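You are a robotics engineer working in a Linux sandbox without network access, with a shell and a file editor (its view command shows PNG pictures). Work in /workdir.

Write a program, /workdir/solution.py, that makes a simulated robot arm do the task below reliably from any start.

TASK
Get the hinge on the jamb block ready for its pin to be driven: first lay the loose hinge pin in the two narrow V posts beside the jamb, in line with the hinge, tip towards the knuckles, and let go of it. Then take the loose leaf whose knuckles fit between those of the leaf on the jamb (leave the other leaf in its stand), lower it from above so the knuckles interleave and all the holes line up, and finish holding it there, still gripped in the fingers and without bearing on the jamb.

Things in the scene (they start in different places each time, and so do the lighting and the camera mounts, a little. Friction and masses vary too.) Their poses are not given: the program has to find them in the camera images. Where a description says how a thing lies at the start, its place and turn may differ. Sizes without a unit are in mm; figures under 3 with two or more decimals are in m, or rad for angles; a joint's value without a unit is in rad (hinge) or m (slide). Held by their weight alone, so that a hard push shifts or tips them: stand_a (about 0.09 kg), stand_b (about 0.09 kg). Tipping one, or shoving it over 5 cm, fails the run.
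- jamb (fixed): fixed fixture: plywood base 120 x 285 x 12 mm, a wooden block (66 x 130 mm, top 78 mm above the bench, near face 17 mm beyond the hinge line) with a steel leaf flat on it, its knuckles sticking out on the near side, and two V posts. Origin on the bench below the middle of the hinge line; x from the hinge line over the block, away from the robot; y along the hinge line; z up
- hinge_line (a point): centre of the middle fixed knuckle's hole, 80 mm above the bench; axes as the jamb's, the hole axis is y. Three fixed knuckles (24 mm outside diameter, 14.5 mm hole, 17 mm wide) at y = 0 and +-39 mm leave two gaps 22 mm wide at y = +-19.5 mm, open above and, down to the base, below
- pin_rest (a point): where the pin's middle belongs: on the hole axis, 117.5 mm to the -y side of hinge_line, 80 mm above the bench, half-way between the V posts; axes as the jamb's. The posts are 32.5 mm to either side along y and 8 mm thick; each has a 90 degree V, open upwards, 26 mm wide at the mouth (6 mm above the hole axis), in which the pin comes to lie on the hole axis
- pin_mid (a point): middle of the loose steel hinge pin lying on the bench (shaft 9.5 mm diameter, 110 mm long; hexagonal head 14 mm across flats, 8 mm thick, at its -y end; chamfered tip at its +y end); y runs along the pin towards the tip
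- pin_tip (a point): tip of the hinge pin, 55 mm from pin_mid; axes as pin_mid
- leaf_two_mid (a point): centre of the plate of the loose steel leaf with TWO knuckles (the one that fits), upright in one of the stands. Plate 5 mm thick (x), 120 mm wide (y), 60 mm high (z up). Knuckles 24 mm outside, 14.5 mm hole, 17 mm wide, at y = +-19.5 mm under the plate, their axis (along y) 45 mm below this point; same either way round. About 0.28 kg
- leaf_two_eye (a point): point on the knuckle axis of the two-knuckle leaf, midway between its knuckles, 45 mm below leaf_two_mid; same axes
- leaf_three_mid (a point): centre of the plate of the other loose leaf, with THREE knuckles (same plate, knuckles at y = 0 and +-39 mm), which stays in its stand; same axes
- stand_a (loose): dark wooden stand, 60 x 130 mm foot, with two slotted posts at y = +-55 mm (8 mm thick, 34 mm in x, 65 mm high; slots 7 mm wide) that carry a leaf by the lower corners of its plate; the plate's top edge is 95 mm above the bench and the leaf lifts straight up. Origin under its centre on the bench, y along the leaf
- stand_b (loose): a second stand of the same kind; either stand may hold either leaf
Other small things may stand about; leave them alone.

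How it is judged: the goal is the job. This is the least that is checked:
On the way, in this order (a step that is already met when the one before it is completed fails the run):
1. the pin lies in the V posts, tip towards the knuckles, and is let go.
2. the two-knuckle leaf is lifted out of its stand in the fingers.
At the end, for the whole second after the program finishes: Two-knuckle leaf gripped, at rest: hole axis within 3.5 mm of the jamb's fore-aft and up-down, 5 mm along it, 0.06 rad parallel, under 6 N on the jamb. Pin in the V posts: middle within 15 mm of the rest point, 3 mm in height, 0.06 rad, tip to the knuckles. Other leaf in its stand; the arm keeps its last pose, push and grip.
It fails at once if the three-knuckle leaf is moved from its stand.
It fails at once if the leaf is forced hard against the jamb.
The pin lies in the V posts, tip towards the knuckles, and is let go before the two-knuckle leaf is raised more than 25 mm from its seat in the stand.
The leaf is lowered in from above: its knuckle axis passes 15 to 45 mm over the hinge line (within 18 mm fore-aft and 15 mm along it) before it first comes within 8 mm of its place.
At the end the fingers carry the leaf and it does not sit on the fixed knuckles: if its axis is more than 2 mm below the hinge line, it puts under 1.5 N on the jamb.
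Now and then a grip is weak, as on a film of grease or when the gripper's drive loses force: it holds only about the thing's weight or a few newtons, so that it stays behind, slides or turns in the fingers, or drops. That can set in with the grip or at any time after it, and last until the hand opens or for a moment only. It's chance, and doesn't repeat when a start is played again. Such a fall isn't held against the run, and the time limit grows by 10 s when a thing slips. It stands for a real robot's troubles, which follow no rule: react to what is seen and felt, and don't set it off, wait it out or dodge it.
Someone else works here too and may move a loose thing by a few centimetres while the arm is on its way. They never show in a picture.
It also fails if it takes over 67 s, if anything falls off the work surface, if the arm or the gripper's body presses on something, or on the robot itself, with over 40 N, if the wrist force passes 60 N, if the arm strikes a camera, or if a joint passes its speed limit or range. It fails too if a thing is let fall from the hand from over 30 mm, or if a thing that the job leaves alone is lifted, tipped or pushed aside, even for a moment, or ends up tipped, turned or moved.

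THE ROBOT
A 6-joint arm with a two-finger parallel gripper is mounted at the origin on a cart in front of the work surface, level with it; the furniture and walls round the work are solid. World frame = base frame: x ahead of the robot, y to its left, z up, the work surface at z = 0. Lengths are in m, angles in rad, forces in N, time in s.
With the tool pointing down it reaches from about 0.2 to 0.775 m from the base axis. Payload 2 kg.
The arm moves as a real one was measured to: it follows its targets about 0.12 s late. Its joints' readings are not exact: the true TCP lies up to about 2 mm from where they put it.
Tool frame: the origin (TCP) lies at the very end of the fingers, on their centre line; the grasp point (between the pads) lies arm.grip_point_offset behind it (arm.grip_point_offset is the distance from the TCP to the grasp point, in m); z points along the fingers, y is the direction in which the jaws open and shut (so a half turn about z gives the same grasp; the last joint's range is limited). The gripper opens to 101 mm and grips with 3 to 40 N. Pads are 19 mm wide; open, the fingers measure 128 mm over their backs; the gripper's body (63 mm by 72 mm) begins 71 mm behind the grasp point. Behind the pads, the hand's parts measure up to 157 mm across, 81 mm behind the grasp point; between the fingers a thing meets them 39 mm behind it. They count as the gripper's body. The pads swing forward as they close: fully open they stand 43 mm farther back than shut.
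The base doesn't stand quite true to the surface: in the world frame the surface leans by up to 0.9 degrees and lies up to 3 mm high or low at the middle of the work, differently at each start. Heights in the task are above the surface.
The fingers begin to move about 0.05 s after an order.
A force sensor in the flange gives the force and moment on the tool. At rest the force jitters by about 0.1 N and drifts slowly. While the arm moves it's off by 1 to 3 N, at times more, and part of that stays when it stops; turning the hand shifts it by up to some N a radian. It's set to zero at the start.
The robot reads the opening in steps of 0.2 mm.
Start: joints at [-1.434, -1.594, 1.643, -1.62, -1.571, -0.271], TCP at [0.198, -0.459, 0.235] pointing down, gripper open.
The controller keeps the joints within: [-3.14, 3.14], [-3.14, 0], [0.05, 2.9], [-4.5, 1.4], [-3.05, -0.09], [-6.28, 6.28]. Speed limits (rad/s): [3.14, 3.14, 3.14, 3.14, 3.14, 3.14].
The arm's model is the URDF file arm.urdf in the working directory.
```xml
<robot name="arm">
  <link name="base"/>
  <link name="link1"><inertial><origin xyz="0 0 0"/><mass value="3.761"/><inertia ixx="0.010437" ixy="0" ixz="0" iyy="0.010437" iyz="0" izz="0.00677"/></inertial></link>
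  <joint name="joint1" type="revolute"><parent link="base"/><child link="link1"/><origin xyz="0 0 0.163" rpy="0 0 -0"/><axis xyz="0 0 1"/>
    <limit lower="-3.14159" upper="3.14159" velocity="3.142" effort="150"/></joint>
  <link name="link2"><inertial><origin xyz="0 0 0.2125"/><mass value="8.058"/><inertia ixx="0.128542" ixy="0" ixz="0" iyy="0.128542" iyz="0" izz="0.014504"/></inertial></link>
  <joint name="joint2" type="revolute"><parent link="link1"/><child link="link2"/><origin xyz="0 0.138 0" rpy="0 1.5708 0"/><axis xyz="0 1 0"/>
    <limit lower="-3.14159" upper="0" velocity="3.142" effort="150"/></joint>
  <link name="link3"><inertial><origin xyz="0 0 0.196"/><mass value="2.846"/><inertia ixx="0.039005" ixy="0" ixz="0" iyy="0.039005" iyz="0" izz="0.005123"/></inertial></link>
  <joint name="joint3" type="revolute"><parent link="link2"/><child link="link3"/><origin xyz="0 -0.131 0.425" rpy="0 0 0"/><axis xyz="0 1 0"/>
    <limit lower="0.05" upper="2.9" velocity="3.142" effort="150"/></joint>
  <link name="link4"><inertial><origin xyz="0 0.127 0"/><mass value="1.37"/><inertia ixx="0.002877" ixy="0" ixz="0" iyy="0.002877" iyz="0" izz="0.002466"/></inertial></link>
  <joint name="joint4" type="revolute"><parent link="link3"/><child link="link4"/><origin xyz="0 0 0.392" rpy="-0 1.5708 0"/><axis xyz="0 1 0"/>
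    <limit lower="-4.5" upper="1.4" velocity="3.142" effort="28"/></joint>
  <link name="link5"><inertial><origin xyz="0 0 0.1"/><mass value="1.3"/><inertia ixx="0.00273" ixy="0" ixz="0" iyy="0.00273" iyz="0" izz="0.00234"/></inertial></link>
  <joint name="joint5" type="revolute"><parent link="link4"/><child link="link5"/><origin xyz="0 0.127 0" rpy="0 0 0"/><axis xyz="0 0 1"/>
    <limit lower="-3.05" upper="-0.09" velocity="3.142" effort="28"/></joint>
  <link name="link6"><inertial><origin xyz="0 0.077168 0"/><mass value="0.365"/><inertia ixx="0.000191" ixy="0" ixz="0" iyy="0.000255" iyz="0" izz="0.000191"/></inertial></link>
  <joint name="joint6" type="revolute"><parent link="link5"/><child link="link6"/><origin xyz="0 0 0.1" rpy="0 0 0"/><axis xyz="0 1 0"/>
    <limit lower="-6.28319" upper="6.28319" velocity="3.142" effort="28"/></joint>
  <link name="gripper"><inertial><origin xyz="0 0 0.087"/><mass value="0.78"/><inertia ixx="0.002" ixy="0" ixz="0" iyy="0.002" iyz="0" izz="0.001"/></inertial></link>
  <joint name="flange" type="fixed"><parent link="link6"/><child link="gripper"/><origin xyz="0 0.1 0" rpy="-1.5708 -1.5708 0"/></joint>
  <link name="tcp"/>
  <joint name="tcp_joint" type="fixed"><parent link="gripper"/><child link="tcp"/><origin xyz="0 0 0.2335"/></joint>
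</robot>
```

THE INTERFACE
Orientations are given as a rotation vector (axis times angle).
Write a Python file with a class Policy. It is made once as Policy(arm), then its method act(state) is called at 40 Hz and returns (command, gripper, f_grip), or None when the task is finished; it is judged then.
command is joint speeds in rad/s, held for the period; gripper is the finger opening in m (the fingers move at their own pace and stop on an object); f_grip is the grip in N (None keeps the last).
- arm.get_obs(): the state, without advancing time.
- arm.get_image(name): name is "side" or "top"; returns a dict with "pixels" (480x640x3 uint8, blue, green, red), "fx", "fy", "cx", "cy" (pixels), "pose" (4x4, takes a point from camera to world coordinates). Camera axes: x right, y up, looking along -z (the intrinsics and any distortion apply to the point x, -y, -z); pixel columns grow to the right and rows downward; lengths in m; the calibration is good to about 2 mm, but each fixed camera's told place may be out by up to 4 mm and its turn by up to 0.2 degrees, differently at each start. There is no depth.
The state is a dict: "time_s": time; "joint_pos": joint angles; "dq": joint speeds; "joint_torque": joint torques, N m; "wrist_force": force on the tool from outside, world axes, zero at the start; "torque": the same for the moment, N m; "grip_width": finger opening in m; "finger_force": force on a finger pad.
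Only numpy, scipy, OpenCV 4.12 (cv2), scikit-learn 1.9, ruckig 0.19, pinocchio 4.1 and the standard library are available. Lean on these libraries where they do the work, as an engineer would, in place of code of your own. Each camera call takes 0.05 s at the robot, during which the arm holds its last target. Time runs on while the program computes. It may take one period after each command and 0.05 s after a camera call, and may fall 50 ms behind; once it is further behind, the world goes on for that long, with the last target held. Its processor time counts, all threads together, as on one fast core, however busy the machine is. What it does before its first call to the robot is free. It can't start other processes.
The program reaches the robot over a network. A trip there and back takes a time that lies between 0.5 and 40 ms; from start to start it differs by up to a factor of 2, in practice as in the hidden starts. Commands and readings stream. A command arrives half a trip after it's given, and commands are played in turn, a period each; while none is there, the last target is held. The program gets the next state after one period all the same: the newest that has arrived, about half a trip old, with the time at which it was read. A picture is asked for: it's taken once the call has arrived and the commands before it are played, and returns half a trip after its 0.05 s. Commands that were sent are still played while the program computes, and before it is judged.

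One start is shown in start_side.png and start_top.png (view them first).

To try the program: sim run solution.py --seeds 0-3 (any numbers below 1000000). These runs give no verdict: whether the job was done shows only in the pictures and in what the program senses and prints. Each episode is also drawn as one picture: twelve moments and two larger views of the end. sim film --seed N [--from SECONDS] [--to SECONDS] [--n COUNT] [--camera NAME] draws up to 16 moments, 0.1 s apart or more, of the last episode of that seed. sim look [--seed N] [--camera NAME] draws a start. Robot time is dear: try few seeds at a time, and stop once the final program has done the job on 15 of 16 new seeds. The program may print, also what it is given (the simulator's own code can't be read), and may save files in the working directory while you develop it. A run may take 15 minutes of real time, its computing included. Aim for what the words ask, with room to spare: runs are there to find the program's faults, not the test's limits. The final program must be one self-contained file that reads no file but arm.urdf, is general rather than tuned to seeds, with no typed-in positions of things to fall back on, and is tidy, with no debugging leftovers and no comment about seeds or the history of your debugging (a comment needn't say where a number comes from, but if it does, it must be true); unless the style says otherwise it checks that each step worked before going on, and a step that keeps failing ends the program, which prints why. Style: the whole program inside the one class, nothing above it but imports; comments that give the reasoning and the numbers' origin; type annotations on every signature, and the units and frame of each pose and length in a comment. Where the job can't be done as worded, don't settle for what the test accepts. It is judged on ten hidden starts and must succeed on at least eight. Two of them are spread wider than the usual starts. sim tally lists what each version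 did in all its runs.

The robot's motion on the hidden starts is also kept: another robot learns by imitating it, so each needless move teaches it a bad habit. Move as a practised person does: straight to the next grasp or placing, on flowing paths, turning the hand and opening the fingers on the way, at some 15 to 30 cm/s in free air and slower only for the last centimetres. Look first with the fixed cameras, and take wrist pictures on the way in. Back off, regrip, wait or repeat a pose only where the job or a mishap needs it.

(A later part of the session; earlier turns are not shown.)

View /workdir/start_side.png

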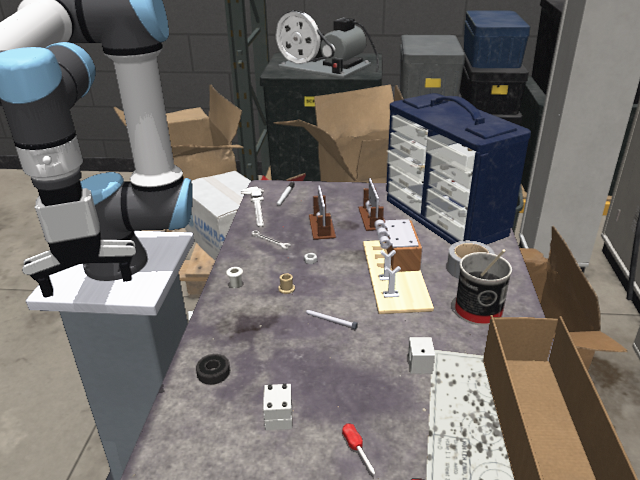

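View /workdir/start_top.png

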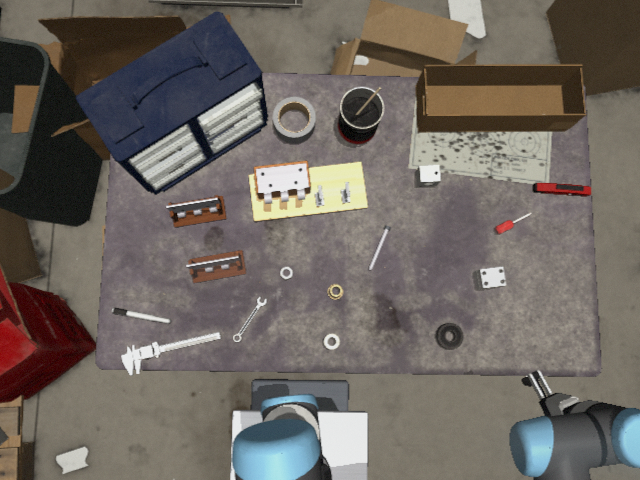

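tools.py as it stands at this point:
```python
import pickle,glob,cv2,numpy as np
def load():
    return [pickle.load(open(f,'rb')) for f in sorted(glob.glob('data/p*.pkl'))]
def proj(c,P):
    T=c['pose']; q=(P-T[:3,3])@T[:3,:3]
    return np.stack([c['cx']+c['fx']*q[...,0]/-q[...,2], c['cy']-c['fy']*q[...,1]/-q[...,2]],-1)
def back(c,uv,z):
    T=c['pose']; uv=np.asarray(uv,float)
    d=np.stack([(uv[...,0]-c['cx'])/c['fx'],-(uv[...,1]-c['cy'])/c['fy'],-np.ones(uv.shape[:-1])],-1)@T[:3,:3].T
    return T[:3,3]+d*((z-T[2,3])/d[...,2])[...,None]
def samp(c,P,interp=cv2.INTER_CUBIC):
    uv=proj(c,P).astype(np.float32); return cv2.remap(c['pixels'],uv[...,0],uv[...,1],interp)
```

```bash
cd /workdir; cat > head.py <<'E'
from __future__ import annotations

from collections.abc import Callable, Generator, Iterator
from types import SimpleNamespace
from typing import Any

import cv2
import numpy as np
import pinocchio
import ruckig
from scipy.linalg import block_diag


class Policy:
    """Lays the hinge pin in its V posts, then holds the two-knuckle leaf in the hinge.

    Units are m, rad, N and s, and the frame is the world (robot base) unless a comment
    says otherwise. A "pose" is (x, y, z, roll, pitch, yaw); a "frame" is a 4x4 matrix.
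    The "hand" frame lies at the TCP with z up the fingers, x along the jaws' travel and y
    along the thing held, so a hand pointing down has roll = pitch = 0.

    The cameras may be several mm off while the knuckles have 2.5 mm of play. So one Kalman
    state holds the errors of both cameras, the lean of the bench and the poses of all things,
    and is updated by fitting edge models to the pictures. A thing in the fingers is seen
    beside the jamb before it is lowered, which cancels the cameras' and the arm's errors.
    """

    class Failure(Exception):
        """A step cannot be done; the message says why."""

    # Parts of the state. Cameras: pose error in their own frame. Bench: height, roll, pitch.
    # Things on the bench: x, y, yaw in the bench frame. Held thing: pose in the hand frame.
    SLOT = {"top": slice(0, 6), "side": slice(6, 12), "bench": slice(12, 15), "jamb": slice(15, 18),
            "pin": slice(18, 21), "stand": slice(21, 24), "other": slice(24, 27), "held": slice(27, 33)}
    BENCH_PIVOT = np.array([0.5, 0.0, 0.0])  # m: middle of the arm's reach, about which the lean is taken
    LOOSE = (0.01, 0.01, 0.1)  # m, m, rad: spread given to a thing that has only been found roughly

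    HINGE_Z = 0.080  # m above the bench: hole axis of the jamb
    PIN_REST_Y = -0.1175  # m, jamb frame: middle of the pin in the V posts
    PIN_Z = 0.0059  # m above the bench: middle of a pin that lies on its head (7 mm) and tip (4.75 mm)
    PIN_DIP = -0.02  # rad: roll of that pin, (7 - 4.75) mm over 110 mm
    SEAT_Z = 0.020  # m above the bench: knuckle axis of a leaf in its stand
    LEAF_TOP = 0.075  # m, leaf frame (origin on the knuckle axis): top edge of the plate

E
cat > percep.py <<'E'
    # ------------------------------------------------------------------ geometry

    @staticmethod
    def frame(pose: Any) -> np.ndarray:
        """The frame of a pose (m, rad)."""
        out = np.eye(4)
        out[:3, :3] = pinocchio.rpy.rpyToMatrix(np.array(pose[3:], float))
        out[:3, 3] = pose[:3]
        return out

    @staticmethod
    def pose(frame: np.ndarray, yaw_near: float = 0.0) -> np.ndarray:
        """The pose (m, rad) of a frame, its yaw within half a turn of yaw_near."""
        out = np.r_[frame[:3, 3], pinocchio.rpy.matrixToRpy(frame[:3, :3].copy())]
        out[5] += 2 * np.pi * np.round((yaw_near - out[5]) / (2 * np.pi))
        return out

    @classmethod
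    def shift(cls, x: float = 0.0, y: float = 0.0, z: float = 0.0, yaw: float = 0.0) -> np.ndarray:
        """A frame moved by x, y, z (m) and turned by yaw (rad)."""
        return cls.frame((x, y, z, 0.0, 0.0, yaw))

    @staticmethod
    def apply(frame: np.ndarray, points: np.ndarray) -> np.ndarray:
        """Points (m) given in a frame, in that frame's parent."""
        return points @ frame[:3, :3].T + frame[:3, 3]

    # ------------------------------------------------------------------ edge models

    @staticmethod
    def box(x0: float, x1: float, y0: float, y1: float, z0: float, z1: float) -> tuple:
        """A box (limits in mm) as a prism along y: (anticlockwise outline in x-z, y0, y1)."""
        return np.array([(x0, z0), (x1, z0), (x1, z1), (x0, z1)], float), y0, y1

    @staticmethod
    def rod(z: float, radius: float, y0: float, y1: float, sides: int = 12) -> tuple:
        """A rod along y at height z (all in mm) as a prism."""
        angle = 2 * np.pi * np.arange(sides) / sides
        return np.c_[radius * np.cos(angle), z + radius * np.sin(angle)], y0, y1

    @staticmethod
    def model(prisms: list[tuple]) -> SimpleNamespace:
        """Points every 4 mm on the prisms' edges, and their bounding planes (m, the model's frame).

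        Each point has its edge's direction, the normals of the two faces that meet there and
        whether they form a sharp crease; a rod's facets show an edge only in silhouette.
        """
        rows, planes = [], []
        along = np.array([0.0, 1.0, 0.0])
        for outline, y0, y1 in prisms:
            corners = np.insert(outline, 1, 0.0, axis=1)
            sides = np.roll(corners, -1, axis=0) - corners
            normals = np.cross(along, sides) / np.linalg.norm(sides, axis=1)[:, None]
            faces = np.r_[np.c_[normals, (normals * corners).sum(1) / 1000],
                          [[0, -1, 0, -y0 / 1000], [0, 1, 0, y1 / 1000]]]
            planes.append(faces)
            for i, (corner, side, normal) in enumerate(zip(corners, sides, normals)):
                for start, span, other, sharp in (
                        (corner + y0 * along, (y1 - y0) * along, normals[i - 1], len(outline) == 4),
                        (corner + y0 * along, side, -along, True), (corner + y1 * along, side, along, True)):
                    length = np.linalg.norm(span)
                    count = max(1, round(length / 4))
                    rows += [np.r_[(start + span * (k + 0.5) / count) / 1000, span / length, normal, other, sharp]
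                             for k in range(count)]
        table = np.array(rows)
        return SimpleNamespace(points=table[:, :3], tangents=table[:, 3:6], sharp=table[:, 12] > 0,
                               normals=table[:, 6:12].reshape(-1, 2, 3), planes=np.vstack(planes),
                               starts=np.cumsum([0] + [len(p) for p in planes[:-1]]))

    def build_models(self) -> None:
        """Models in mm, each in its thing's frame, from the task's sizes.

        Measured in rectified pictures: where the base and the fixed plate lie in the jamb frame,
        the V posts' stems, the thickness of a stand's foot, and the arm's rough outline.
        """
        box, rod = self.box, self.rod
        jamb = [box(-35, 85, -202.5, 82.5, 0, 12), box(17, 83, -65, 65, 12, 78), box(15, 75, -60, 60, 77.5, 82.5)]
        jamb += [rod(80, 12, y - 8.5, y + 8.5) for y in (-39, 0, 39)]
        jamb += [box(-6, 6, y - 4, y + 4, 15, 70) for y in (-85, -150)]
        stand = [box(-30, 30, -65, 65, 0, 6)]
        stand += [box(x, x + 13.5, y - 4, y + 4, 6, 65) for x in (-17, 3.5) for y in (-55, 55)]

        def leaf(z: float, knuckles: tuple) -> list[tuple]:
            return [box(-2.5, 2.5, -60, 60, z + 15, z + 75)] + [rod(z, 12, y - 8.5, y + 8.5) for y in knuckles]

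        self.models = {
            "jamb": self.model(jamb),
            "pin": self.model([rod(0, 4.75, -55, 54), rod(0, 8, -63, -55, 6)]),
            "leaf": self.model(leaf(0, (-19.5, 19.5))),
            "unknown": self.model(stand + leaf(20, ())),
            "stand": self.model(stand + leaf(20, (-19.5, 19.5))),
            "other": self.model(stand + leaf(20, (-39, 0, 39))),
            "hand": self.model([box(-45, 45, -38, 38, 84, 330), box(-70, 70, -18, 18, 60, 135)]),
            "finger": self.model([box(0, 16, -12, 12, -1, 45), box(-8, 26, -14, 14, 35, 70)])}
        # What each link hides, in the frame of its joint.
        self.links = {2: self.model([box(-62, 62, -70, 70, -62, 490)]),
                      3: self.model([box(-48, 48, -62, 55, -60, 440)]),
                      4: self.model([box(-44, 44, 50, 180, -62, 55)]),
                      5: self.model([box(-44, 44, -62, 55, 50, 145)])}

    # ------------------------------------------------------------------ the scene as estimated

    def reset(self, name: str, value: Any, spread: Any) -> None:
        """Start one part of the state afresh, with the given standard deviations (m, rad)."""
        slot = self.SLOT[name]
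        self.x[slot] = value
        self.cov[slot, :] = self.cov[:, slot] = 0.0
        self.cov[slot, slot] = np.diag(np.square(spread))

    def bench(self, x: np.ndarray) -> np.ndarray:
        """The bench frame in the world, for state x."""
        height, roll, pitch = x[self.SLOT["bench"]]
        return self.frame((*self.BENCH_PIVOT[:2], height, roll, pitch, 0.0)) @ self.shift(*-self.BENCH_PIVOT)

    def place(self, name: str, x: np.ndarray, hand: np.ndarray | None = None) -> np.ndarray:
        """A thing's frame in the world, for state x; the held thing needs the hand's frame."""
        value = x[self.SLOT[name]]
        if name == "held":
            return hand @ self.frame(value)
        z, roll = (self.pin_height, self.PIN_DIP) if name == "pin" else (0.0, 0.0)
        return self.bench(x) @ self.frame((value[0], value[1], z, roll, 0.0, value[2]))

    def camera(self, view: SimpleNamespace, x: np.ndarray) -> np.ndarray:
        """A camera's corrected frame in the world, for state x."""
        return view.told @ self.frame(x[self.SLOT[view.name]])

    def in_camera(self, view: SimpleNamespace, name: str, x: np.ndarray) -> np.ndarray:
        """A thing's frame in a camera's frame, for state x."""
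        return np.linalg.inv(self.camera(view, x)) @ self.place(name, x, view.hand)

    @staticmethod
    def pixels(view: SimpleNamespace, points: np.ndarray) -> np.ndarray:
        """Column and row of points (m, camera frame)."""
        return view.centre + view.focal * points[..., :2] / points[..., 2:]

    @staticmethod
    def sample(image: np.ndarray, pixels: np.ndarray) -> np.ndarray:
        """An image's values at a two-dimensional array of (column, row)."""
        return cv2.remap(image, pixels.astype(np.float32), None, cv2.INTER_LINEAR, borderMode=cv2.BORDER_REPLICATE)

    def make_view(self, name: str, shot: dict, state: dict) -> SimpleNamespace:
        """A picture with its calibration, and the solids of the arm (model, world frame) in it."""
        hand = self.hand_frame(state["joint_pos"])
        solids = [(link, self.data.oMi[joint].homogeneous) for joint, link in self.links.items()]
        solids.append((self.models["hand"], hand))
        width = state["grip_width"]
        solids += [(self.models["finger"], hand @ self.shift(yaw=yaw) @ self.shift(width / 2, z=self.setback(width)))
                   for yaw in (0.0, np.pi)]
        return SimpleNamespace(name=name, raw=shot["pixels"], image=shot["pixels"].astype(np.float32),
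                               told=shot["pose"], centre=np.array([shot["cx"], shot["cy"]]),
                               focal=np.array([-shot["fx"], shot["fy"]]), hand=hand, solids=solids)

    def hidden(self, points: np.ndarray, eye: np.ndarray, solids: list[tuple]) -> np.ndarray:
        """Which points (m, world) have one of the solids between them and the eye."""
        out = np.zeros(len(points), bool)
        for model, frame in solids:
            back = np.linalg.inv(frame)
            normals, offsets = model.planes[:, :3], model.planes[:, 3]
            # Solids are shrunk by 0.3 mm so that they do not hide their own edges.
            near = self.apply(back, points) @ normals.T - offsets + 0.0003
            far = self.apply(back, eye) @ normals.T - offsets
            cross = near / (near - far + 1e-12)
            enter = np.maximum.reduceat(np.where(far < near, cross, 0.0), model.starts, axis=1)
            leave = np.minimum.reduceat(np.where(far < near, 1.0, cross), model.starts, axis=1)
            out |= (np.maximum(enter, 0.0) < leave).any(1)
        return out

    def surroundings(self, view: SimpleNamespace, name: str) -> list[tuple]:
        """The solids (model, world frame) that may hide the named thing."""
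        return view.solids + [(model, self.place(other, self.x, view.hand))
                              for other, model in self.things.items() if other != name]

    def edges(self, view: SimpleNamespace, name: str, x: np.ndarray, alone: bool = False) -> tuple:
        """A thing's visible edge points (m, own frame), and the unit normals of those edges in the picture."""
        model, frame = self.things[name], self.place(name, x, view.hand)
        eye = self.camera(view, x)[:3, 3]
        rays = self.apply(np.linalg.inv(frame), eye) - model.points
        facing = np.einsum("nij,nj->ni", model.normals, rays) > 0
        index = np.flatnonzero((facing[:, 0] != facing[:, 1]) | (facing[:, 0] & model.sharp))
        solids = [(model, frame)] + ([] if alone else self.surroundings(view, name))
        index = index[~self.hidden(self.apply(frame, model.points[index]), eye, solids)]
        points, seen = model.points[index], self.in_camera(view, name, x)
        step = (self.pixels(view, self.apply(seen, points + 0.001 * model.tangents[index]))
                - self.pixels(view, self.apply(seen, points)))
        return points, step[:, ::-1] * (1, -1) / np.linalg.norm(step, axis=1)[:, None]

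    # ------------------------------------------------------------------ fitting

    def contrast(self, view: SimpleNamespace, pixels: np.ndarray, normals: np.ndarray) -> np.ndarray:
        """Colour step (grey levels) over 1.4 px across an edge at each pixel."""
        step = self.sample(view.image, pixels + 0.7 * normals) - self.sample(view.image, pixels - 0.7 * normals)
        return np.sqrt(np.einsum("...i,...i", step, step) / 3)

    def search(self, name: str, views: list, grids: dict[int, np.ndarray]) -> float:
        """Set a thing to the best of a grid of changes (index in its state: m or rad).

        Returns the share of its edges that the pictures then show.
        """
        slot = self.SLOT[name]
        changes = np.zeros((np.prod([len(g) for g in grids.values()]), slot.stop - slot.start))
        changes[:, list(grids)] = np.stack(np.meshgrid(*grids.values()), -1).reshape(-1, len(grids))
        shifts = 3 if name == "held" else 2
        turns, which = np.unique(changes[:, shifts:], axis=0, return_inverse=True)
        score, count = np.zeros(len(changes)), np.zeros(len(changes))
        for k, turn in enumerate(turns):
            x = self.x.copy()
            x[slot][shifts:] += turn
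            rows = np.flatnonzero(which == k)
            for view in views:
                points, normals = self.edges(view, name, x)
                if len(points) == 0:
                    continue
                thin = slice(None, None, 1 + len(points) // 120)
                pixels, slopes = self.linearise(view, name, points[thin], x, range(slot.start, slot.start + shifts))
                moved = pixels + np.tensordot(changes[rows, :shifts], slopes, 1)
                # Capping the contrast lets many faint edges outvote a few strong ones.
                score[rows] += np.minimum(self.contrast(view, moved, normals[thin]) / 35, 1.0).sum(1)
                count[rows] += len(pixels)
        score /= np.maximum(count, 20)
        self.x[slot] += changes[np.argmax(score)]
        return float(score.max())

    def linearise(self, view: SimpleNamespace, name: str, points: np.ndarray, x: np.ndarray, indices: Any) -> tuple:
        """Pixels of a thing's points (m, own frame), and their slopes by the given state entries."""
        pixels = self.pixels(view, self.apply(self.in_camera(view, name, x), points))
        nudged = [self.pixels(view, self.apply(self.in_camera(view, name, x + step), points))
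                  for step in 1e-5 * np.eye(len(x))[list(indices)]]
        return pixels, (np.array(nudged) - pixels) / 1e-5

    def refine(self, names: list[str], views: list, capture: float = 0.0) -> dict[str, float]:
        """Iterated Kalman update from the things' edges; returns the share of each one's edges found.

        With capture (px) each outline is first slid that far over each picture to its best
        match, because until the cameras' errors are known the two pictures disagree.
        """
        tracks = []
        for name in names:
            for view in views:
                points, normals = self.edges(view, name, self.x)
                if len(points) < 8:
                    continue
                parts = [view.name, name] + ([] if name == "held" else ["bench"])
                indices = np.r_[tuple(self.SLOT[part] for part in parts)]
                pixels, slopes = self.linearise(view, name, points, self.x, indices)
                jacobian = np.zeros((len(points), len(self.x)))
                jacobian[:, indices] = (slopes * normals).sum(-1).T
                span = np.arange(-capture, capture + 0.1, 0.75)
                slides = np.stack(np.meshgrid(span, span), -1).reshape(-1, 1, 2)
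                best = np.minimum(self.contrast(view, pixels + slides, normals), 50).sum(1).argmax()
                tracks.append((name, view, pixels, normals, jacobian, normals @ slides[best, 0]))

        prior, change, found = np.linalg.inv(self.cov), None, {}
        information = prior
        across = np.linspace(-1.5, 1.5, 13)  # px
        for _ in range(5):
            information, pull, found = prior.copy(), np.zeros(len(self.x)), {name: [] for name in names}
            for name, view, pixels, normals, jacobian, slide in tracks:
                expected = slide if change is None else jacobian @ change
                profile = self.contrast(view, pixels + (expected + across[:, None])[..., None] * normals, normals)
                # Take the peak of contrast nearest to where the edge is expected, refined by a parabola.
                left, mid, right = profile[:-2], profile[1:-1], profile[2:]
                peaks = np.where((mid >= left) & (mid > right), mid * np.exp(-across[1:-1, None] ** 2), 0.0)
                at = peaks.argmax(0), np.arange(len(pixels))
                bend = np.minimum(left[at] - 2 * mid[at] + right[at], -1e-3)
                miss = across[1:-1][at[0]] + 0.125 * np.clip((left[at] - right[at]) / bend, -1, 1)
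                weight = (peaks[at] > 0) * np.clip((mid[at] - 8) / 30, 0, 1) / (1 + (miss / 0.5) ** 2)
                found[name].append((peaks[at] > 10) & (np.abs(miss) < 0.75))
                # Points on one edge share its bias, so each counts for a 1 px error, not the 0.3 px it scatters.
                information += jacobian.T @ (weight[:, None] * jacobian)
                pull += jacobian.T @ (weight * (expected + miss))
            change = np.linalg.solve(information, pull)
        self.x += change
        self.cov = np.linalg.inv(information)
        return {name: float(np.concatenate(hits).mean()) if hits else 0.0 for name, hits in found.items()}

    # ------------------------------------------------------------------ finding things

    def plan_view(self, view: SimpleNamespace, z: float, cell: float) -> tuple[np.ndarray, np.ndarray]:
        """The picture drawn on the plane z (m) over the arm's reach, and each cell's x, y (m, bench frame)."""
        xy = np.stack(np.meshgrid(np.arange(0.2, 0.82, cell), np.arange(-0.62, 0.62, cell)), -1)
        seen = np.linalg.inv(self.camera(view, self.x)) @ self.bench(self.x)
        return self.sample(view.raw, self.pixels(view, self.apply(seen, np.insert(xy, 2, z, axis=-1)))), xy

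    @staticmethod
    def find_rectangle(mask: np.ndarray, xy: np.ndarray, width: float, length: float) -> np.ndarray:
        """x, y, yaw (m, rad, bench frame) of the width x length (m) rectangle that the mask fills best."""
        cell = xy[0, 1, 0] - xy[0, 0, 0]
        half = int(np.hypot(width, length) / 2 / cell) + 5
        u, v = np.meshgrid(*2 * [cell * np.arange(-half, half + 1)])
        best, out = -np.inf, None
        for yaw in np.radians(np.arange(-90, 90, 5)):
            outside = np.maximum(np.abs(u * np.cos(yaw) + v * np.sin(yaw)) - width / 2,
                                 np.abs(v * np.cos(yaw) - u * np.sin(yaw)) - length / 2)
            kernel = np.where(outside < 0, 1.0, -1.5 * (outside < 0.016)).astype(np.float32)
            _, top, _, (column, row) = cv2.minMaxLoc(cv2.filter2D(mask, cv2.CV_32F, kernel))
            if top > best:
                best, out = top, np.r_[xy[row, column], yaw]
        return out

    def clear_of(self, name: str, xy: np.ndarray, centre_y: float, width: float, length: float) -> np.ndarray:
        """Which cells (m, bench frame) lie outside a rectangle (m) in a thing's frame."""
        x, y, yaw = self.x[self.SLOT[name]]
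        local = (xy - (x, y)) @ self.shift(yaw=yaw)[:2, :2]
        return (np.abs(local[..., 0]) > width / 2) | (np.abs(local[..., 1] - centre_y) > length / 2)

    @staticmethod
    def grid(reach: float, step: float) -> np.ndarray:
        """Values from -reach to reach, zero among them."""
        return step * np.arange(-round(reach / step), round(reach / step) + 1)

    def find_jamb(self, top: SimpleNamespace) -> None:
        """Find the jamb roughly by its plywood base (hue and saturation as seen in the pictures)."""
        plan, xy = self.plan_view(top, 0.012, 0.005)
        plywood = cv2.inRange(cv2.cvtColor(plan, cv2.COLOR_BGR2HSV), (16, 55, 165), (36, 160, 255))
        x, y, yaw = self.find_rectangle(plywood, xy, 0.120, 0.285)
        origin = self.shift(x, y, yaw=yaw) @ self.shift(-0.025, 0.060)  # from the base's centre
        self.reset("jamb", (*origin[:2, 3], yaw), self.LOOSE)
        self.things["jamb"] = self.models["jamb"]
        self.search("jamb", [top], {0: self.grid(0.016, 0.002), 1: self.grid(0.016, 0.002), 2: self.grid(0.06, 0.02)})

    def find_stands(self, top: SimpleNamespace) -> None:
        """Find both stands roughly by their red-brown wood (hue and saturation as seen in the pictures)."""
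        plan, xy = self.plan_view(top, 0.006, 0.004)
        wood = cv2.inRange(cv2.cvtColor(plan, cv2.COLOR_BGR2HSV), (4, 105, 25), (14, 225, 210))
        wood *= self.clear_of("jamb", xy, -0.06, 0.21, 0.31)
        for name in ("stand", "other"):
            self.reset(name, self.find_rectangle(wood, xy, 0.060, 0.130), self.LOOSE)
            self.things[name] = self.models["unknown"]
            self.search(name, [top], {0: self.grid(0.012, 0.002), 1: self.grid(0.016, 0.002), 2: self.grid(0.15, 0.03)})
            wood *= self.clear_of(name, xy, 0.0, 0.08, 0.15)

    def two_knuckles(self, name: str, top: SimpleNamespace) -> float:
        """Near +1 if a stand shows steel at y = +-19.5 mm and wood at 0 and +-39 mm, near -1 for the reverse."""
        seen = self.in_camera(top, name, self.x)
        towards = np.sign(np.linalg.inv(seen)[0, 3])
        spots = np.array([[(towards * x, y + dy, self.SEAT_Z + np.sqrt(0.012 ** 2 - x ** 2))
                           for x in (0.007, 0.009) for dy in (-0.003, 0.0, 0.003)]
                          for y in (-0.0195, 0.0195, -0.039, 0.0, 0.039)])
        colour = self.sample(top.image, self.pixels(top, self.apply(seen, spots))).mean(1)
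        steel = colour[:, 0] / colour[:, 2]  # blue over red: about 1 on steel, 0.3 on the wood
        return float(steel[:2].mean() - steel[2:].mean()) / 0.7

    def pin_score(self, view: SimpleNamespace, poses: np.ndarray) -> np.ndarray:
        """How well (up to 1) each x, y, yaw (m, rad, bench frame) shows a bright 110 mm bar with a dark head."""
        along = np.r_[np.linspace(-0.052, 0.051, 14), -0.058, -0.060, 0.058, 0.061, -0.070, -0.078, 0.068]
        across = np.array([0.0, -0.010, 0.010])[:, None]
        cos, sin = np.cos(poses[:, 2])[:, None, None], np.sin(poses[:, 2])[:, None, None]
        x = poses[:, 0, None, None] + across * cos - along * sin
        y = poses[:, 1, None, None] + across * sin + along * cos
        seen = np.linalg.inv(self.camera(view, self.x)) @ self.bench(self.x)
        points = self.apply(seen, np.stack([x, y, np.full_like(x, self.pin_height)], -1).reshape(len(poses), -1, 3))
        grey = np.log(self.sample(view.grey, self.pixels(view, points)) + 10).reshape(x.shape)
        ridge = grey[:, 0] - grey[:, 1:].max(1)
        shaft = np.median(grey[:, 0, :14], axis=1)
        bar = np.clip(ridge[:, :14] / 0.3, 0, 1).mean(1)
        ends = np.clip((shaft[:, None] - grey[:, 0, 14:18]) / 0.3, 0, 1).mean(1)
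        head = np.clip((grey[:, 0, 16:18].mean(1) - grey[:, 0, 14:16].mean(1)) / 0.3, -1, 1)
        # Past the ends there is only bench: this tells the pin from a pen with a cap or a longer tool.
        longer = np.clip(np.abs(grey[:, 0, 18:] - grey[:, 1:, 18:].mean(1)) / 0.5, 0, 1).mean(1)
        return bar * (0.55 + 0.3 * ends + 0.15 * head - 0.3 * longer)

    def find_pin(self, views: list) -> float:
        """Find the pin along the pictures' straight lines, judged in every picture; returns its score."""
        guesses = []
        for view in views:
            view.grey = cv2.cvtColor(view.image, cv2.COLOR_BGR2GRAY)
            plan, xy = self.plan_view(view, self.pin_height, 0.002)
            lines = cv2.createLineSegmentDetector().detect(cv2.cvtColor(plan, cv2.COLOR_BGR2GRAY))[0]
            for start, end in xy[0, 0] + 0.002 * lines.reshape(-1, 2, 2):
                length = np.linalg.norm(end - start)
                if 0.035 < length < 0.135:
                    dx, dy = (end - start) / length
                    guesses += [(*((start + end) / 2 + slide * np.array([dx, dy]) + side * np.array([dy, -dx])),
                                 np.arctan2(-dx, dy) + turn)
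                                for slide in self.grid(max(0.12 - length, 0.012) / 2, 0.004)
                                for side in (-0.0045, 0.0045) for turn in (0.0, np.pi)]
        guesses = np.array(guesses)
        scores = np.max([self.pin_score(view, guesses) for view in views], axis=0)
        best, near = 0.0, np.stack(np.meshgrid(self.grid(0.008, 0.002), self.grid(0.008, 0.002), self.grid(0.03, 0.03)), -1)
        self.dbg=[]
        for _ in range(5):
            guess = guesses[scores.argmax()]
            scores[np.linalg.norm(guesses[:, :2] - guess[:2], axis=1) < 0.04] = -1.0
            for turn in (0.0, np.pi):
                poses = guess + (0, 0, turn) + near.reshape(-1, 3)
                each = np.array([self.pin_score(view, poses) for view in views])
                self.dbg.append(each.max(1).round(2).tolist())
                if each.max(1).mean() > best:
                    best = each.max(1).mean()
                    self.reset("pin", poses[each.sum(0).argmax()], self.LOOSE)
        self.things["pin"] = self.models["pin"]
        return float(best)

    def survey(self, top: SimpleNamespace, side: SimpleNamespace) -> None:
        """Find everything in the first two pictures, and which stand holds the two-knuckle leaf."""
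        self.find_jamb(top)
        found = self.refine(["jamb"], [top, side], capture=6.0)
        self.find_stands(top)
        votes = [self.two_knuckles(name, top) for name in ("stand", "other")]
        if votes[0] < votes[1]:
            first, second = self.x[self.SLOT["stand"]].copy(), self.x[self.SLOT["other"]].copy()
            self.reset("stand", second, self.LOOSE)
            self.reset("other", first, self.LOOSE)
        self.things.update(stand=self.models["stand"], other=self.models["other"])
        score = self.find_pin([top, side])
        found |= self.refine(["stand", "other", "pin"], [top, side], capture=2.25)
        print(np.round(votes,2), round(score,2), {k:round(v,2) for k,v in found.items()})

    # ------------------------------------------------------------------ the arm

    def hand_frame(self, joints: np.ndarray) -> np.ndarray:
        """The hand frame in the world for joint angles (rad)."""
        pinocchio.framesForwardKinematics(self.robot, self.data, np.asarray(joints, float))
        return self.data.oMf[self.tcp].homogeneous @ self.TOOL_TO_HAND

    TOOL_TO_HAND = np.array([[0, 1, 0, 0], [1, 0, 0, 0], [0, 0, -1, 0], [0, 0, 0, 1.0]])

    @staticmethod
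    def setback(width: float) -> float:
        """How far (m) the fingertips stand behind the TCP at an opening (m).

        The pads swing on an arc; a 55 mm link matches the stated 43 mm at 101 mm.
        """
        return 0.055 * (np.cos(0.058) - np.sqrt(1 - (np.sin(0.058) + width / 0.11) ** 2))

    def __init__(self, arm: Any) -> None:
        self.arm = arm
        self.robot = pinocchio.buildModelFromUrdf("arm.urdf")
        self.data = self.robot.createData()
        self.tcp = self.robot.getFrameId("tcp")
        self.build_models()
        self.things: dict[str, SimpleNamespace] = {}
        self.pin_height = self.PIN_Z
        self.x, self.cov = np.zeros(33), np.eye(33)
        for name in ("top", "side"):
            self.reset(name, 0.0, 3 * [0.0023] + 3 * [0.0018])
        self.reset("bench", 0.0, (0.002, 0.007, 0.007))
E
cat head.py percep.py > pv.py
cat >> tools.py <<'E'
def overlay(p,v,names,s=6,pad=12,size=None):
    pts=[p.pixels(v,p.apply(p.in_camera(v,n,p.x),p.edges(v,n,p.x)[0])) for n in names]
    allp=np.vstack([p.pixels(v,p.apply(p.in_camera(v,n,p.x),p.things[n].points)) for n in names[:1]])
    c=(allp.min(0)+allp.max(0))/2; w,h=size
    x0,y0=int(np.clip(c[0]-w/2,0,640-w)),int(np.clip(c[1]-h/2,0,480-h))
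    im=cv2.resize(v.raw[y0:y0+h,x0:x0+w],None,fx=s,fy=s,interpolation=cv2.INTER_CUBIC)
    for q in np.vstack(pts): cv2.circle(im,(int((q[0]-x0+.5)*s),int((q[1]-y0+.5)*s)),1,(0,255,0),-1)
    return im
E
cat > t1.py <<'E'
from tools import *
import pv,time
cv2.setNumThreads(1)
out=[]
for d in load():
    p=pv.Policy(None); t=time.process_time()
    V=[p.make_view(n,d[n],d['s']) for n in ('top','side')]
    p.survey(*V); print('  ',round(time.process_time()-t,2),(p.x[:15]*1000).round(1).tolist(), p.x[18:21].round(3)); print('  ',p.dbg)
    out.append(np.hstack([overlay(p,v,[n],size=(w,110),s=5) for n,w in (('jamb',100),('stand',60),('pin',60)) for v in V]))
cv2.imwrite('a.png',np.vstack(out[:3]))
print((np.sqrt(np.diag(p.cov))*1000).round(1))
E
OMP_NUM_THREADS=1 python t1.py
```

View /workdir/a.png

```text
[-0.78  0.79] 0.94 {'jamb': 0.82, 'stand': 0.7, 'other': 0.79, 'pin': 0.79}
   0.77 [-0.7, -1.3, 1.6, -0.4, 0.8, -0.2, 1.6, -0.4, 0.5, -1.2, -0.8, -0.6, -0.9, 9.2, -0.9] [ 0.46  -0.231  3.073]
   [[0.9200000166893005, 0.9700000286102295], [0.8500000238418579, 0.9700000286102295], [0.8600000143051147, 0.9599999785423279], [0.6100000143051147, 0.949999988079071], [0.800000011920929, 0.05999999865889549], [0.7200000286102295, 0.07000000029802322], [0.2199999988079071, 0.8199999928474426], [0.11999999731779099, 0.550000011920929], [0.03999999910593033, 0.8100000023841858], [0.05000000074505806, 0.5799999833106995]]
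[-0.73  0.74] 0.91 {'jamb': 0.74, 'stand': 0.81, 'other': 0.83, 'pin': 0.67}
   0.69 [-1.0, 0.4, 2.3, 1.1, 0.4, -1.6, -0.5, 1.3, 1.9, 1.2, 1.8, 0.8, -3.4, 2.7, 10.4] [ 0.548 -0.377 -3.038]
   [[0.9900000095367432, 0.8199999928474426], [0.8899999856948853, 0.9100000262260437], [0.6600000262260437, 0.9399999976158142], [0.8799999952316284, 0.8500000238418579], [0.8100000023841858, 0.07999999821186066], [0.8100000023841858, 0.09000000357627869], [0.7900000214576721, 0.6899999976158142], [0.7200000286102295, 0.6899999976158142], [0.05999999865889549, 0.75], [0.05999999865889549, 0.44999998807907104]]
[ 0.78 -0.79] 0.97 {'jamb': 0.83, 'stand': 0.86, 'other': 0.84, 'pin': 0.62}
   0.67 [-1.3, 0.1, 1.9, 0.1, 1.3, -1.5, 0.4, 1.7, 2.8, 0.9, 1.6, -0.1, -3.6, 1.7, -13.6] [ 0.476 -0.37   1.247]
   [[0.9800000190734863, 0.9599999785423279], [0.9100000262260437, 0.8399999737739563], [0.8999999761581421, 0.09000000357627869], [0.7799999713897705, 0.05999999865889549], [0.800000011920929, 0.9399999976158142], [0.9599999785423279, 0.9200000166893005], [0.20999999344348907, 0.8500000238418579], [0.11999999731779099, 0.5899999737739563], [0.7799999713897705, 0.6499999761581421], [0.7699999809265137, 0.6000000238418579]]
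[-0.76  0.72] 0.97 {'jamb': 0.81, 'stand': 0.81, 'other': 0.84, 'pin': 0.8}
   0.67 [-1.7, -0.7, 2.5, 0.0, 1.2, 1.1, 1.1, -0.5, 2.1, -0.7, -1.1, -1.4, -2.3, 10.6, -6.4] [ 0.422 -0.291  7.321]
   [[0.9700000286102295, 0.8600000143051147], [0.9700000286102295, 0.9599999785423279], [0.8199999928474426, 0.9100000262260437], [0.9300000071525574, 0.949999988079071], [0.8500000238418579, 0.1599999964237213], [0.8500000238418579, 0.15000000596046448], [0.05999999865889549, 0.9300000071525574], [0.05000000074505806, 0.8299999833106995], [0.9200000166893005, 0.019999999552965164], [0.800000011920929, 0.03999999910593033]]
[-0.85  0.84] 0.93 {'jamb': 0.77, 'stand': 0.81, 'other': 0.85, 'pin': 0.62}
   0.69 [-0.0, 1.0, 2.9, 1.0, 1.1, 2.0, -0.9, -0.3, -0.0, -1.0, -1.2, -1.0, -2.1, 0.4, 8.4] [ 0.572 -0.275  1.386]
   [[0.8799999952316284, 0.9700000286102295], [0.8700000047683716, 0.8700000047683716], [0.8899999856948853, 0.9200000166893005], [0.6700000166893005, 0.9300000071525574], [0.05000000074505806, 0.8399999737739563], [0.05000000074505806, 0.6700000166893005], [0.8799999952316284, 0.1899999976158142], [0.8399999737739563, 0.28999999165534973], [0.9300000071525574, 0.12999999523162842], [0.8100000023841858, 0.05999999865889549]]
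[ 0.78 -0.8 ] 0.98 {'jamb': 0.81, 'stand': 0.83, 'other': 0.82, 'pin': 0.67}
   0.71 [-1.0, -0.2, 4.1, 0.0, 0.9, 0.5, 0.6, -0.6, 0.8, -1.4, -0.7, -0.7, -2.9, 13.6, -2.0] [ 0.515 -0.328  4.534]
   [[0.9800000190734863, 0.9800000190734863], [0.9100000262260437, 0.9300000071525574], [0.8600000143051147, 0.9300000071525574], [0.6399999856948853, 0.9700000286102295], [0.9300000071525574, 0.1899999976158142], [0.8100000023841858, 0.1599999964237213], [0.8899999856948853, 0.09000000357627869], [0.8799999952316284, 0.1599999964237213], [0.019999999552965164, 0.9100000262260437], [0.03999999910593033, 0.7599999904632568]]
[ 0.74 -0.72] 0.96 {'jamb': 0.87, 'stand': 0.8, 'other': 0.82, 'pin': 0.57}
   0.69 [-2.0, -0.3, 1.1, 0.3, 1.8, -2.1, 0.2, -0.8, 2.3, -1.2, 1.7, 1.0, -1.2, 1.1, 7.0] [ 0.567 -0.333  5.282]
   [[0.9100000262260437, 0.9900000095367432], [0.9700000286102295, 0.949999988079071], [0.6499999761581421, 0.9399999976158142], [0.8999999761581421, 0.9599999785423279], [0.3199999928474426, 0.8899999856948853], [0.17000000178813934, 0.6299999952316284], [0.8999999761581421, 0.14000000059604645], [0.8399999737739563, 0.2800000011920929], [0.8100000023841858, 0.17000000178813934], [0.8100000023841858, 0.25]]
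[-0.82  0.85] 0.96 {'jamb': 0.84, 'stand': 0.85, 'other': 0.83, 'pin': 0.64}
   0.68 [-1.2, -0.8, 1.7, -1.3, 0.9, -0.1, 1.0, -0.0, 1.9, -0.7, -0.7, 0.1, -1.9, 11.3, -9.2] [ 0.386 -0.227  4.257]
   [[0.949999988079071, 0.9700000286102295], [0.8700000047683716, 0.8999999761581421], [0.6600000262260437, 0.9100000262260437], [0.9399999976158142, 0.9100000262260437], [0.8100000023841858, 0.029999999329447746], [0.8100000023841858, 0.029999999329447746], [0.8399999737739563, 0.1899999976158142], [0.7699999809265137, 0.23999999463558197], [0.03999999910593033, 0.8799999952316284], [0.05000000074505806, 0.6899999976158142]]
[ 0.82 -0.78] 0.99 {'jamb': 0.81, 'stand': 0.79, 'other': 0.81, 'pin': 0.67}
   0.71 [-0.7, 0.2, 2.2, -0.1, 0.4, -1.5, -0.1, 1.1, 1.4, 0.7, 1.1, 1.1, -3.0, 0.8, 3.9] [ 0.458 -0.208  2.235]
   [[0.9800000190734863, 0.9900000095367432], [0.9200000166893005, 0.8700000047683716], [0.6700000166893005, 0.9300000071525574], [0.9599999785423279, 0.8999999761581421], [0.019999999552965164, 0.8799999952316284], [0.019999999552965164, 0.8700000047683716], [0.03999999910593033, 0.800000011920929], [0.05999999865889549, 0.8100000023841858], [0.9100000262260437, 0.4699999988079071], [0.800000011920929, 0.46000000834465027]]
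[ 0.79 -0.77] 0.95 {'jamb': 0.81, 'stand': 0.77, 'other': 0.79, 'pin': 0.75}
   0.71 [-1.7, 2.1, 4.4, 2.0, 1.4, 2.2, -1.5, -1.0, 1.5, -0.1, -0.3, -1.7, -3.4, -4.5, -3.6] [ 0.388 -0.211  1.316]
   [[0.9900000095367432, 0.9100000262260437], [0.9300000071525574, 0.9200000166893005], [0.8799999952316284, 0.8500000238418579], [0.8100000023841858, 0.8199999928474426], [0.8999999761581421, 0.4099999964237213], [0.7799999713897705, 0.4300000071525574], [0.019999999552965164, 0.8500000238418579], [0.03999999910593033, 0.5799999833106995], [0.8600000143051147, 0.07000000029802322], [0.8600000143051147, 0.09000000357627869]]
[ 0.88 -0.74] 0.97 {'jamb': 0.83, 'stand': 0.8, 'other': 0.83, 'pin': 0.65}
   0.69 [-1.5, -2.2, 2.2, -1.3, 1.9, 0.2, 2.5, 0.5, 2.4, -0.3, -2.4, -0.2, -2.6, 0.4, 10.8] [ 0.402 -0.187 -1.622]
   [[0.9700000286102295, 0.9700000286102295], [0.8999999761581421, 0.8999999761581421], [0.6200000047683716, 0.949999988079071], [0.8500000238418579, 0.8799999952316284], [0.11999999731779099, 0.9700000286102295], [0.07999999821186066, 0.6499999761581421], [0.9700000286102295, 0.11999999731779099], [0.8999999761581421, 0.2199999988079071], [0.8399999737739563, 0.17000000178813934], [0.8600000143051147, 0.12999999523162842]]
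[-0.74  0.73] 0.94 {'jamb': 0.8, 'stand': 0.83, 'other': 0.79, 'pin': 0.73}
   0.67 [-3.2, -0.2, 3.0, 0.4, 1.9, 1.5, 0.3, -2.3, 2.7, -1.1, -1.6, -0.6, -1.8, 4.6, 8.8] [ 0.458 -0.267  8.211]
   [[0.9700000286102295, 0.8999999761581421], [0.9599999785423279, 0.9200000166893005], [0.6299999952316284, 0.8999999761581421], [0.8799999952316284, 0.9399999976158142], [0.029999999329447746, 0.8299999833106995], [0.029999999329447746, 0.7300000190734863], [0.9200000166893005, 0.25999999046325684], [0.7699999809265137, 0.14000000059604645], [0.05000000074505806, 0.8100000023841858], [0.029999999329447746, 0.8100000023841858]]
[-0.84  0.84] 0.97 {'jamb': 0.8, 'stand': 0.85, 'other': 0.84, 'pin': 0.65}
   0.7 [-1.0, -0.2, 1.5, -0.8, 0.8, 2.3, 0.5, -0.1, 1.4, 0.7, -2.5, -1.0, -1.5, -5.4, -7.4] [ 0.471 -0.288  5.678]
   [[0.9599999785423279, 0.9800000190734863], [0.949999988079071, 0.8500000238418579], [0.7900000214576721, 0.9800000190734863], [0.8799999952316284, 0.9300000071525574], [0.9900000095367432, 0.36000001430511475], [0.8299999833106995, 0.20999999344348907], [0.9100000262260437, 0.1899999976158142], [0.8299999833106995, 0.3100000023841858], [0.75, 0.05999999865889549], [0.8100000023841858, 0.05000000074505806]]
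[ 0.76 -0.69] 0.99 {'jamb': 0.84, 'stand': 0.83, 'other': 0.84, 'pin': 0.76}
   0.71 [-0.8, -1.0, 2.3, -0.7, 0.5, -0.6, 1.5, -0.8, 0.4, -0.9, -0.8, 0.6, -1.2, 3.1, 6.3] [ 0.493 -0.291  2.588]
   [[0.9900000095367432, 0.9900000095367432], [0.9900000095367432, 0.9599999785423279], [0.8600000143051147, 0.9399999976158142], [0.6000000238418579, 0.9300000071525574], [0.8399999737739563, 0.699999988079071], [0.7699999809265137, 0.6299999952316284], [0.029999999329447746, 0.8399999737739563], [0.05999999865889549, 0.8399999737739563], [0.029999999329447746, 0.9300000071525574], [0.029999999329447746, 0.7099999785423279]]
[   1.9    1.9    1.7    1.4    1.4    1.3    1.9    1.8    1.9    1.3
    1.3    1.6    1.5    1.9    2.2    2.1    2.2    1.8    2.     2.2
    8.     2.2    2.2    3.4    2.3    2.2    3.  1000.  1000.  1000.
 1000.  1000.  1000. ]
```

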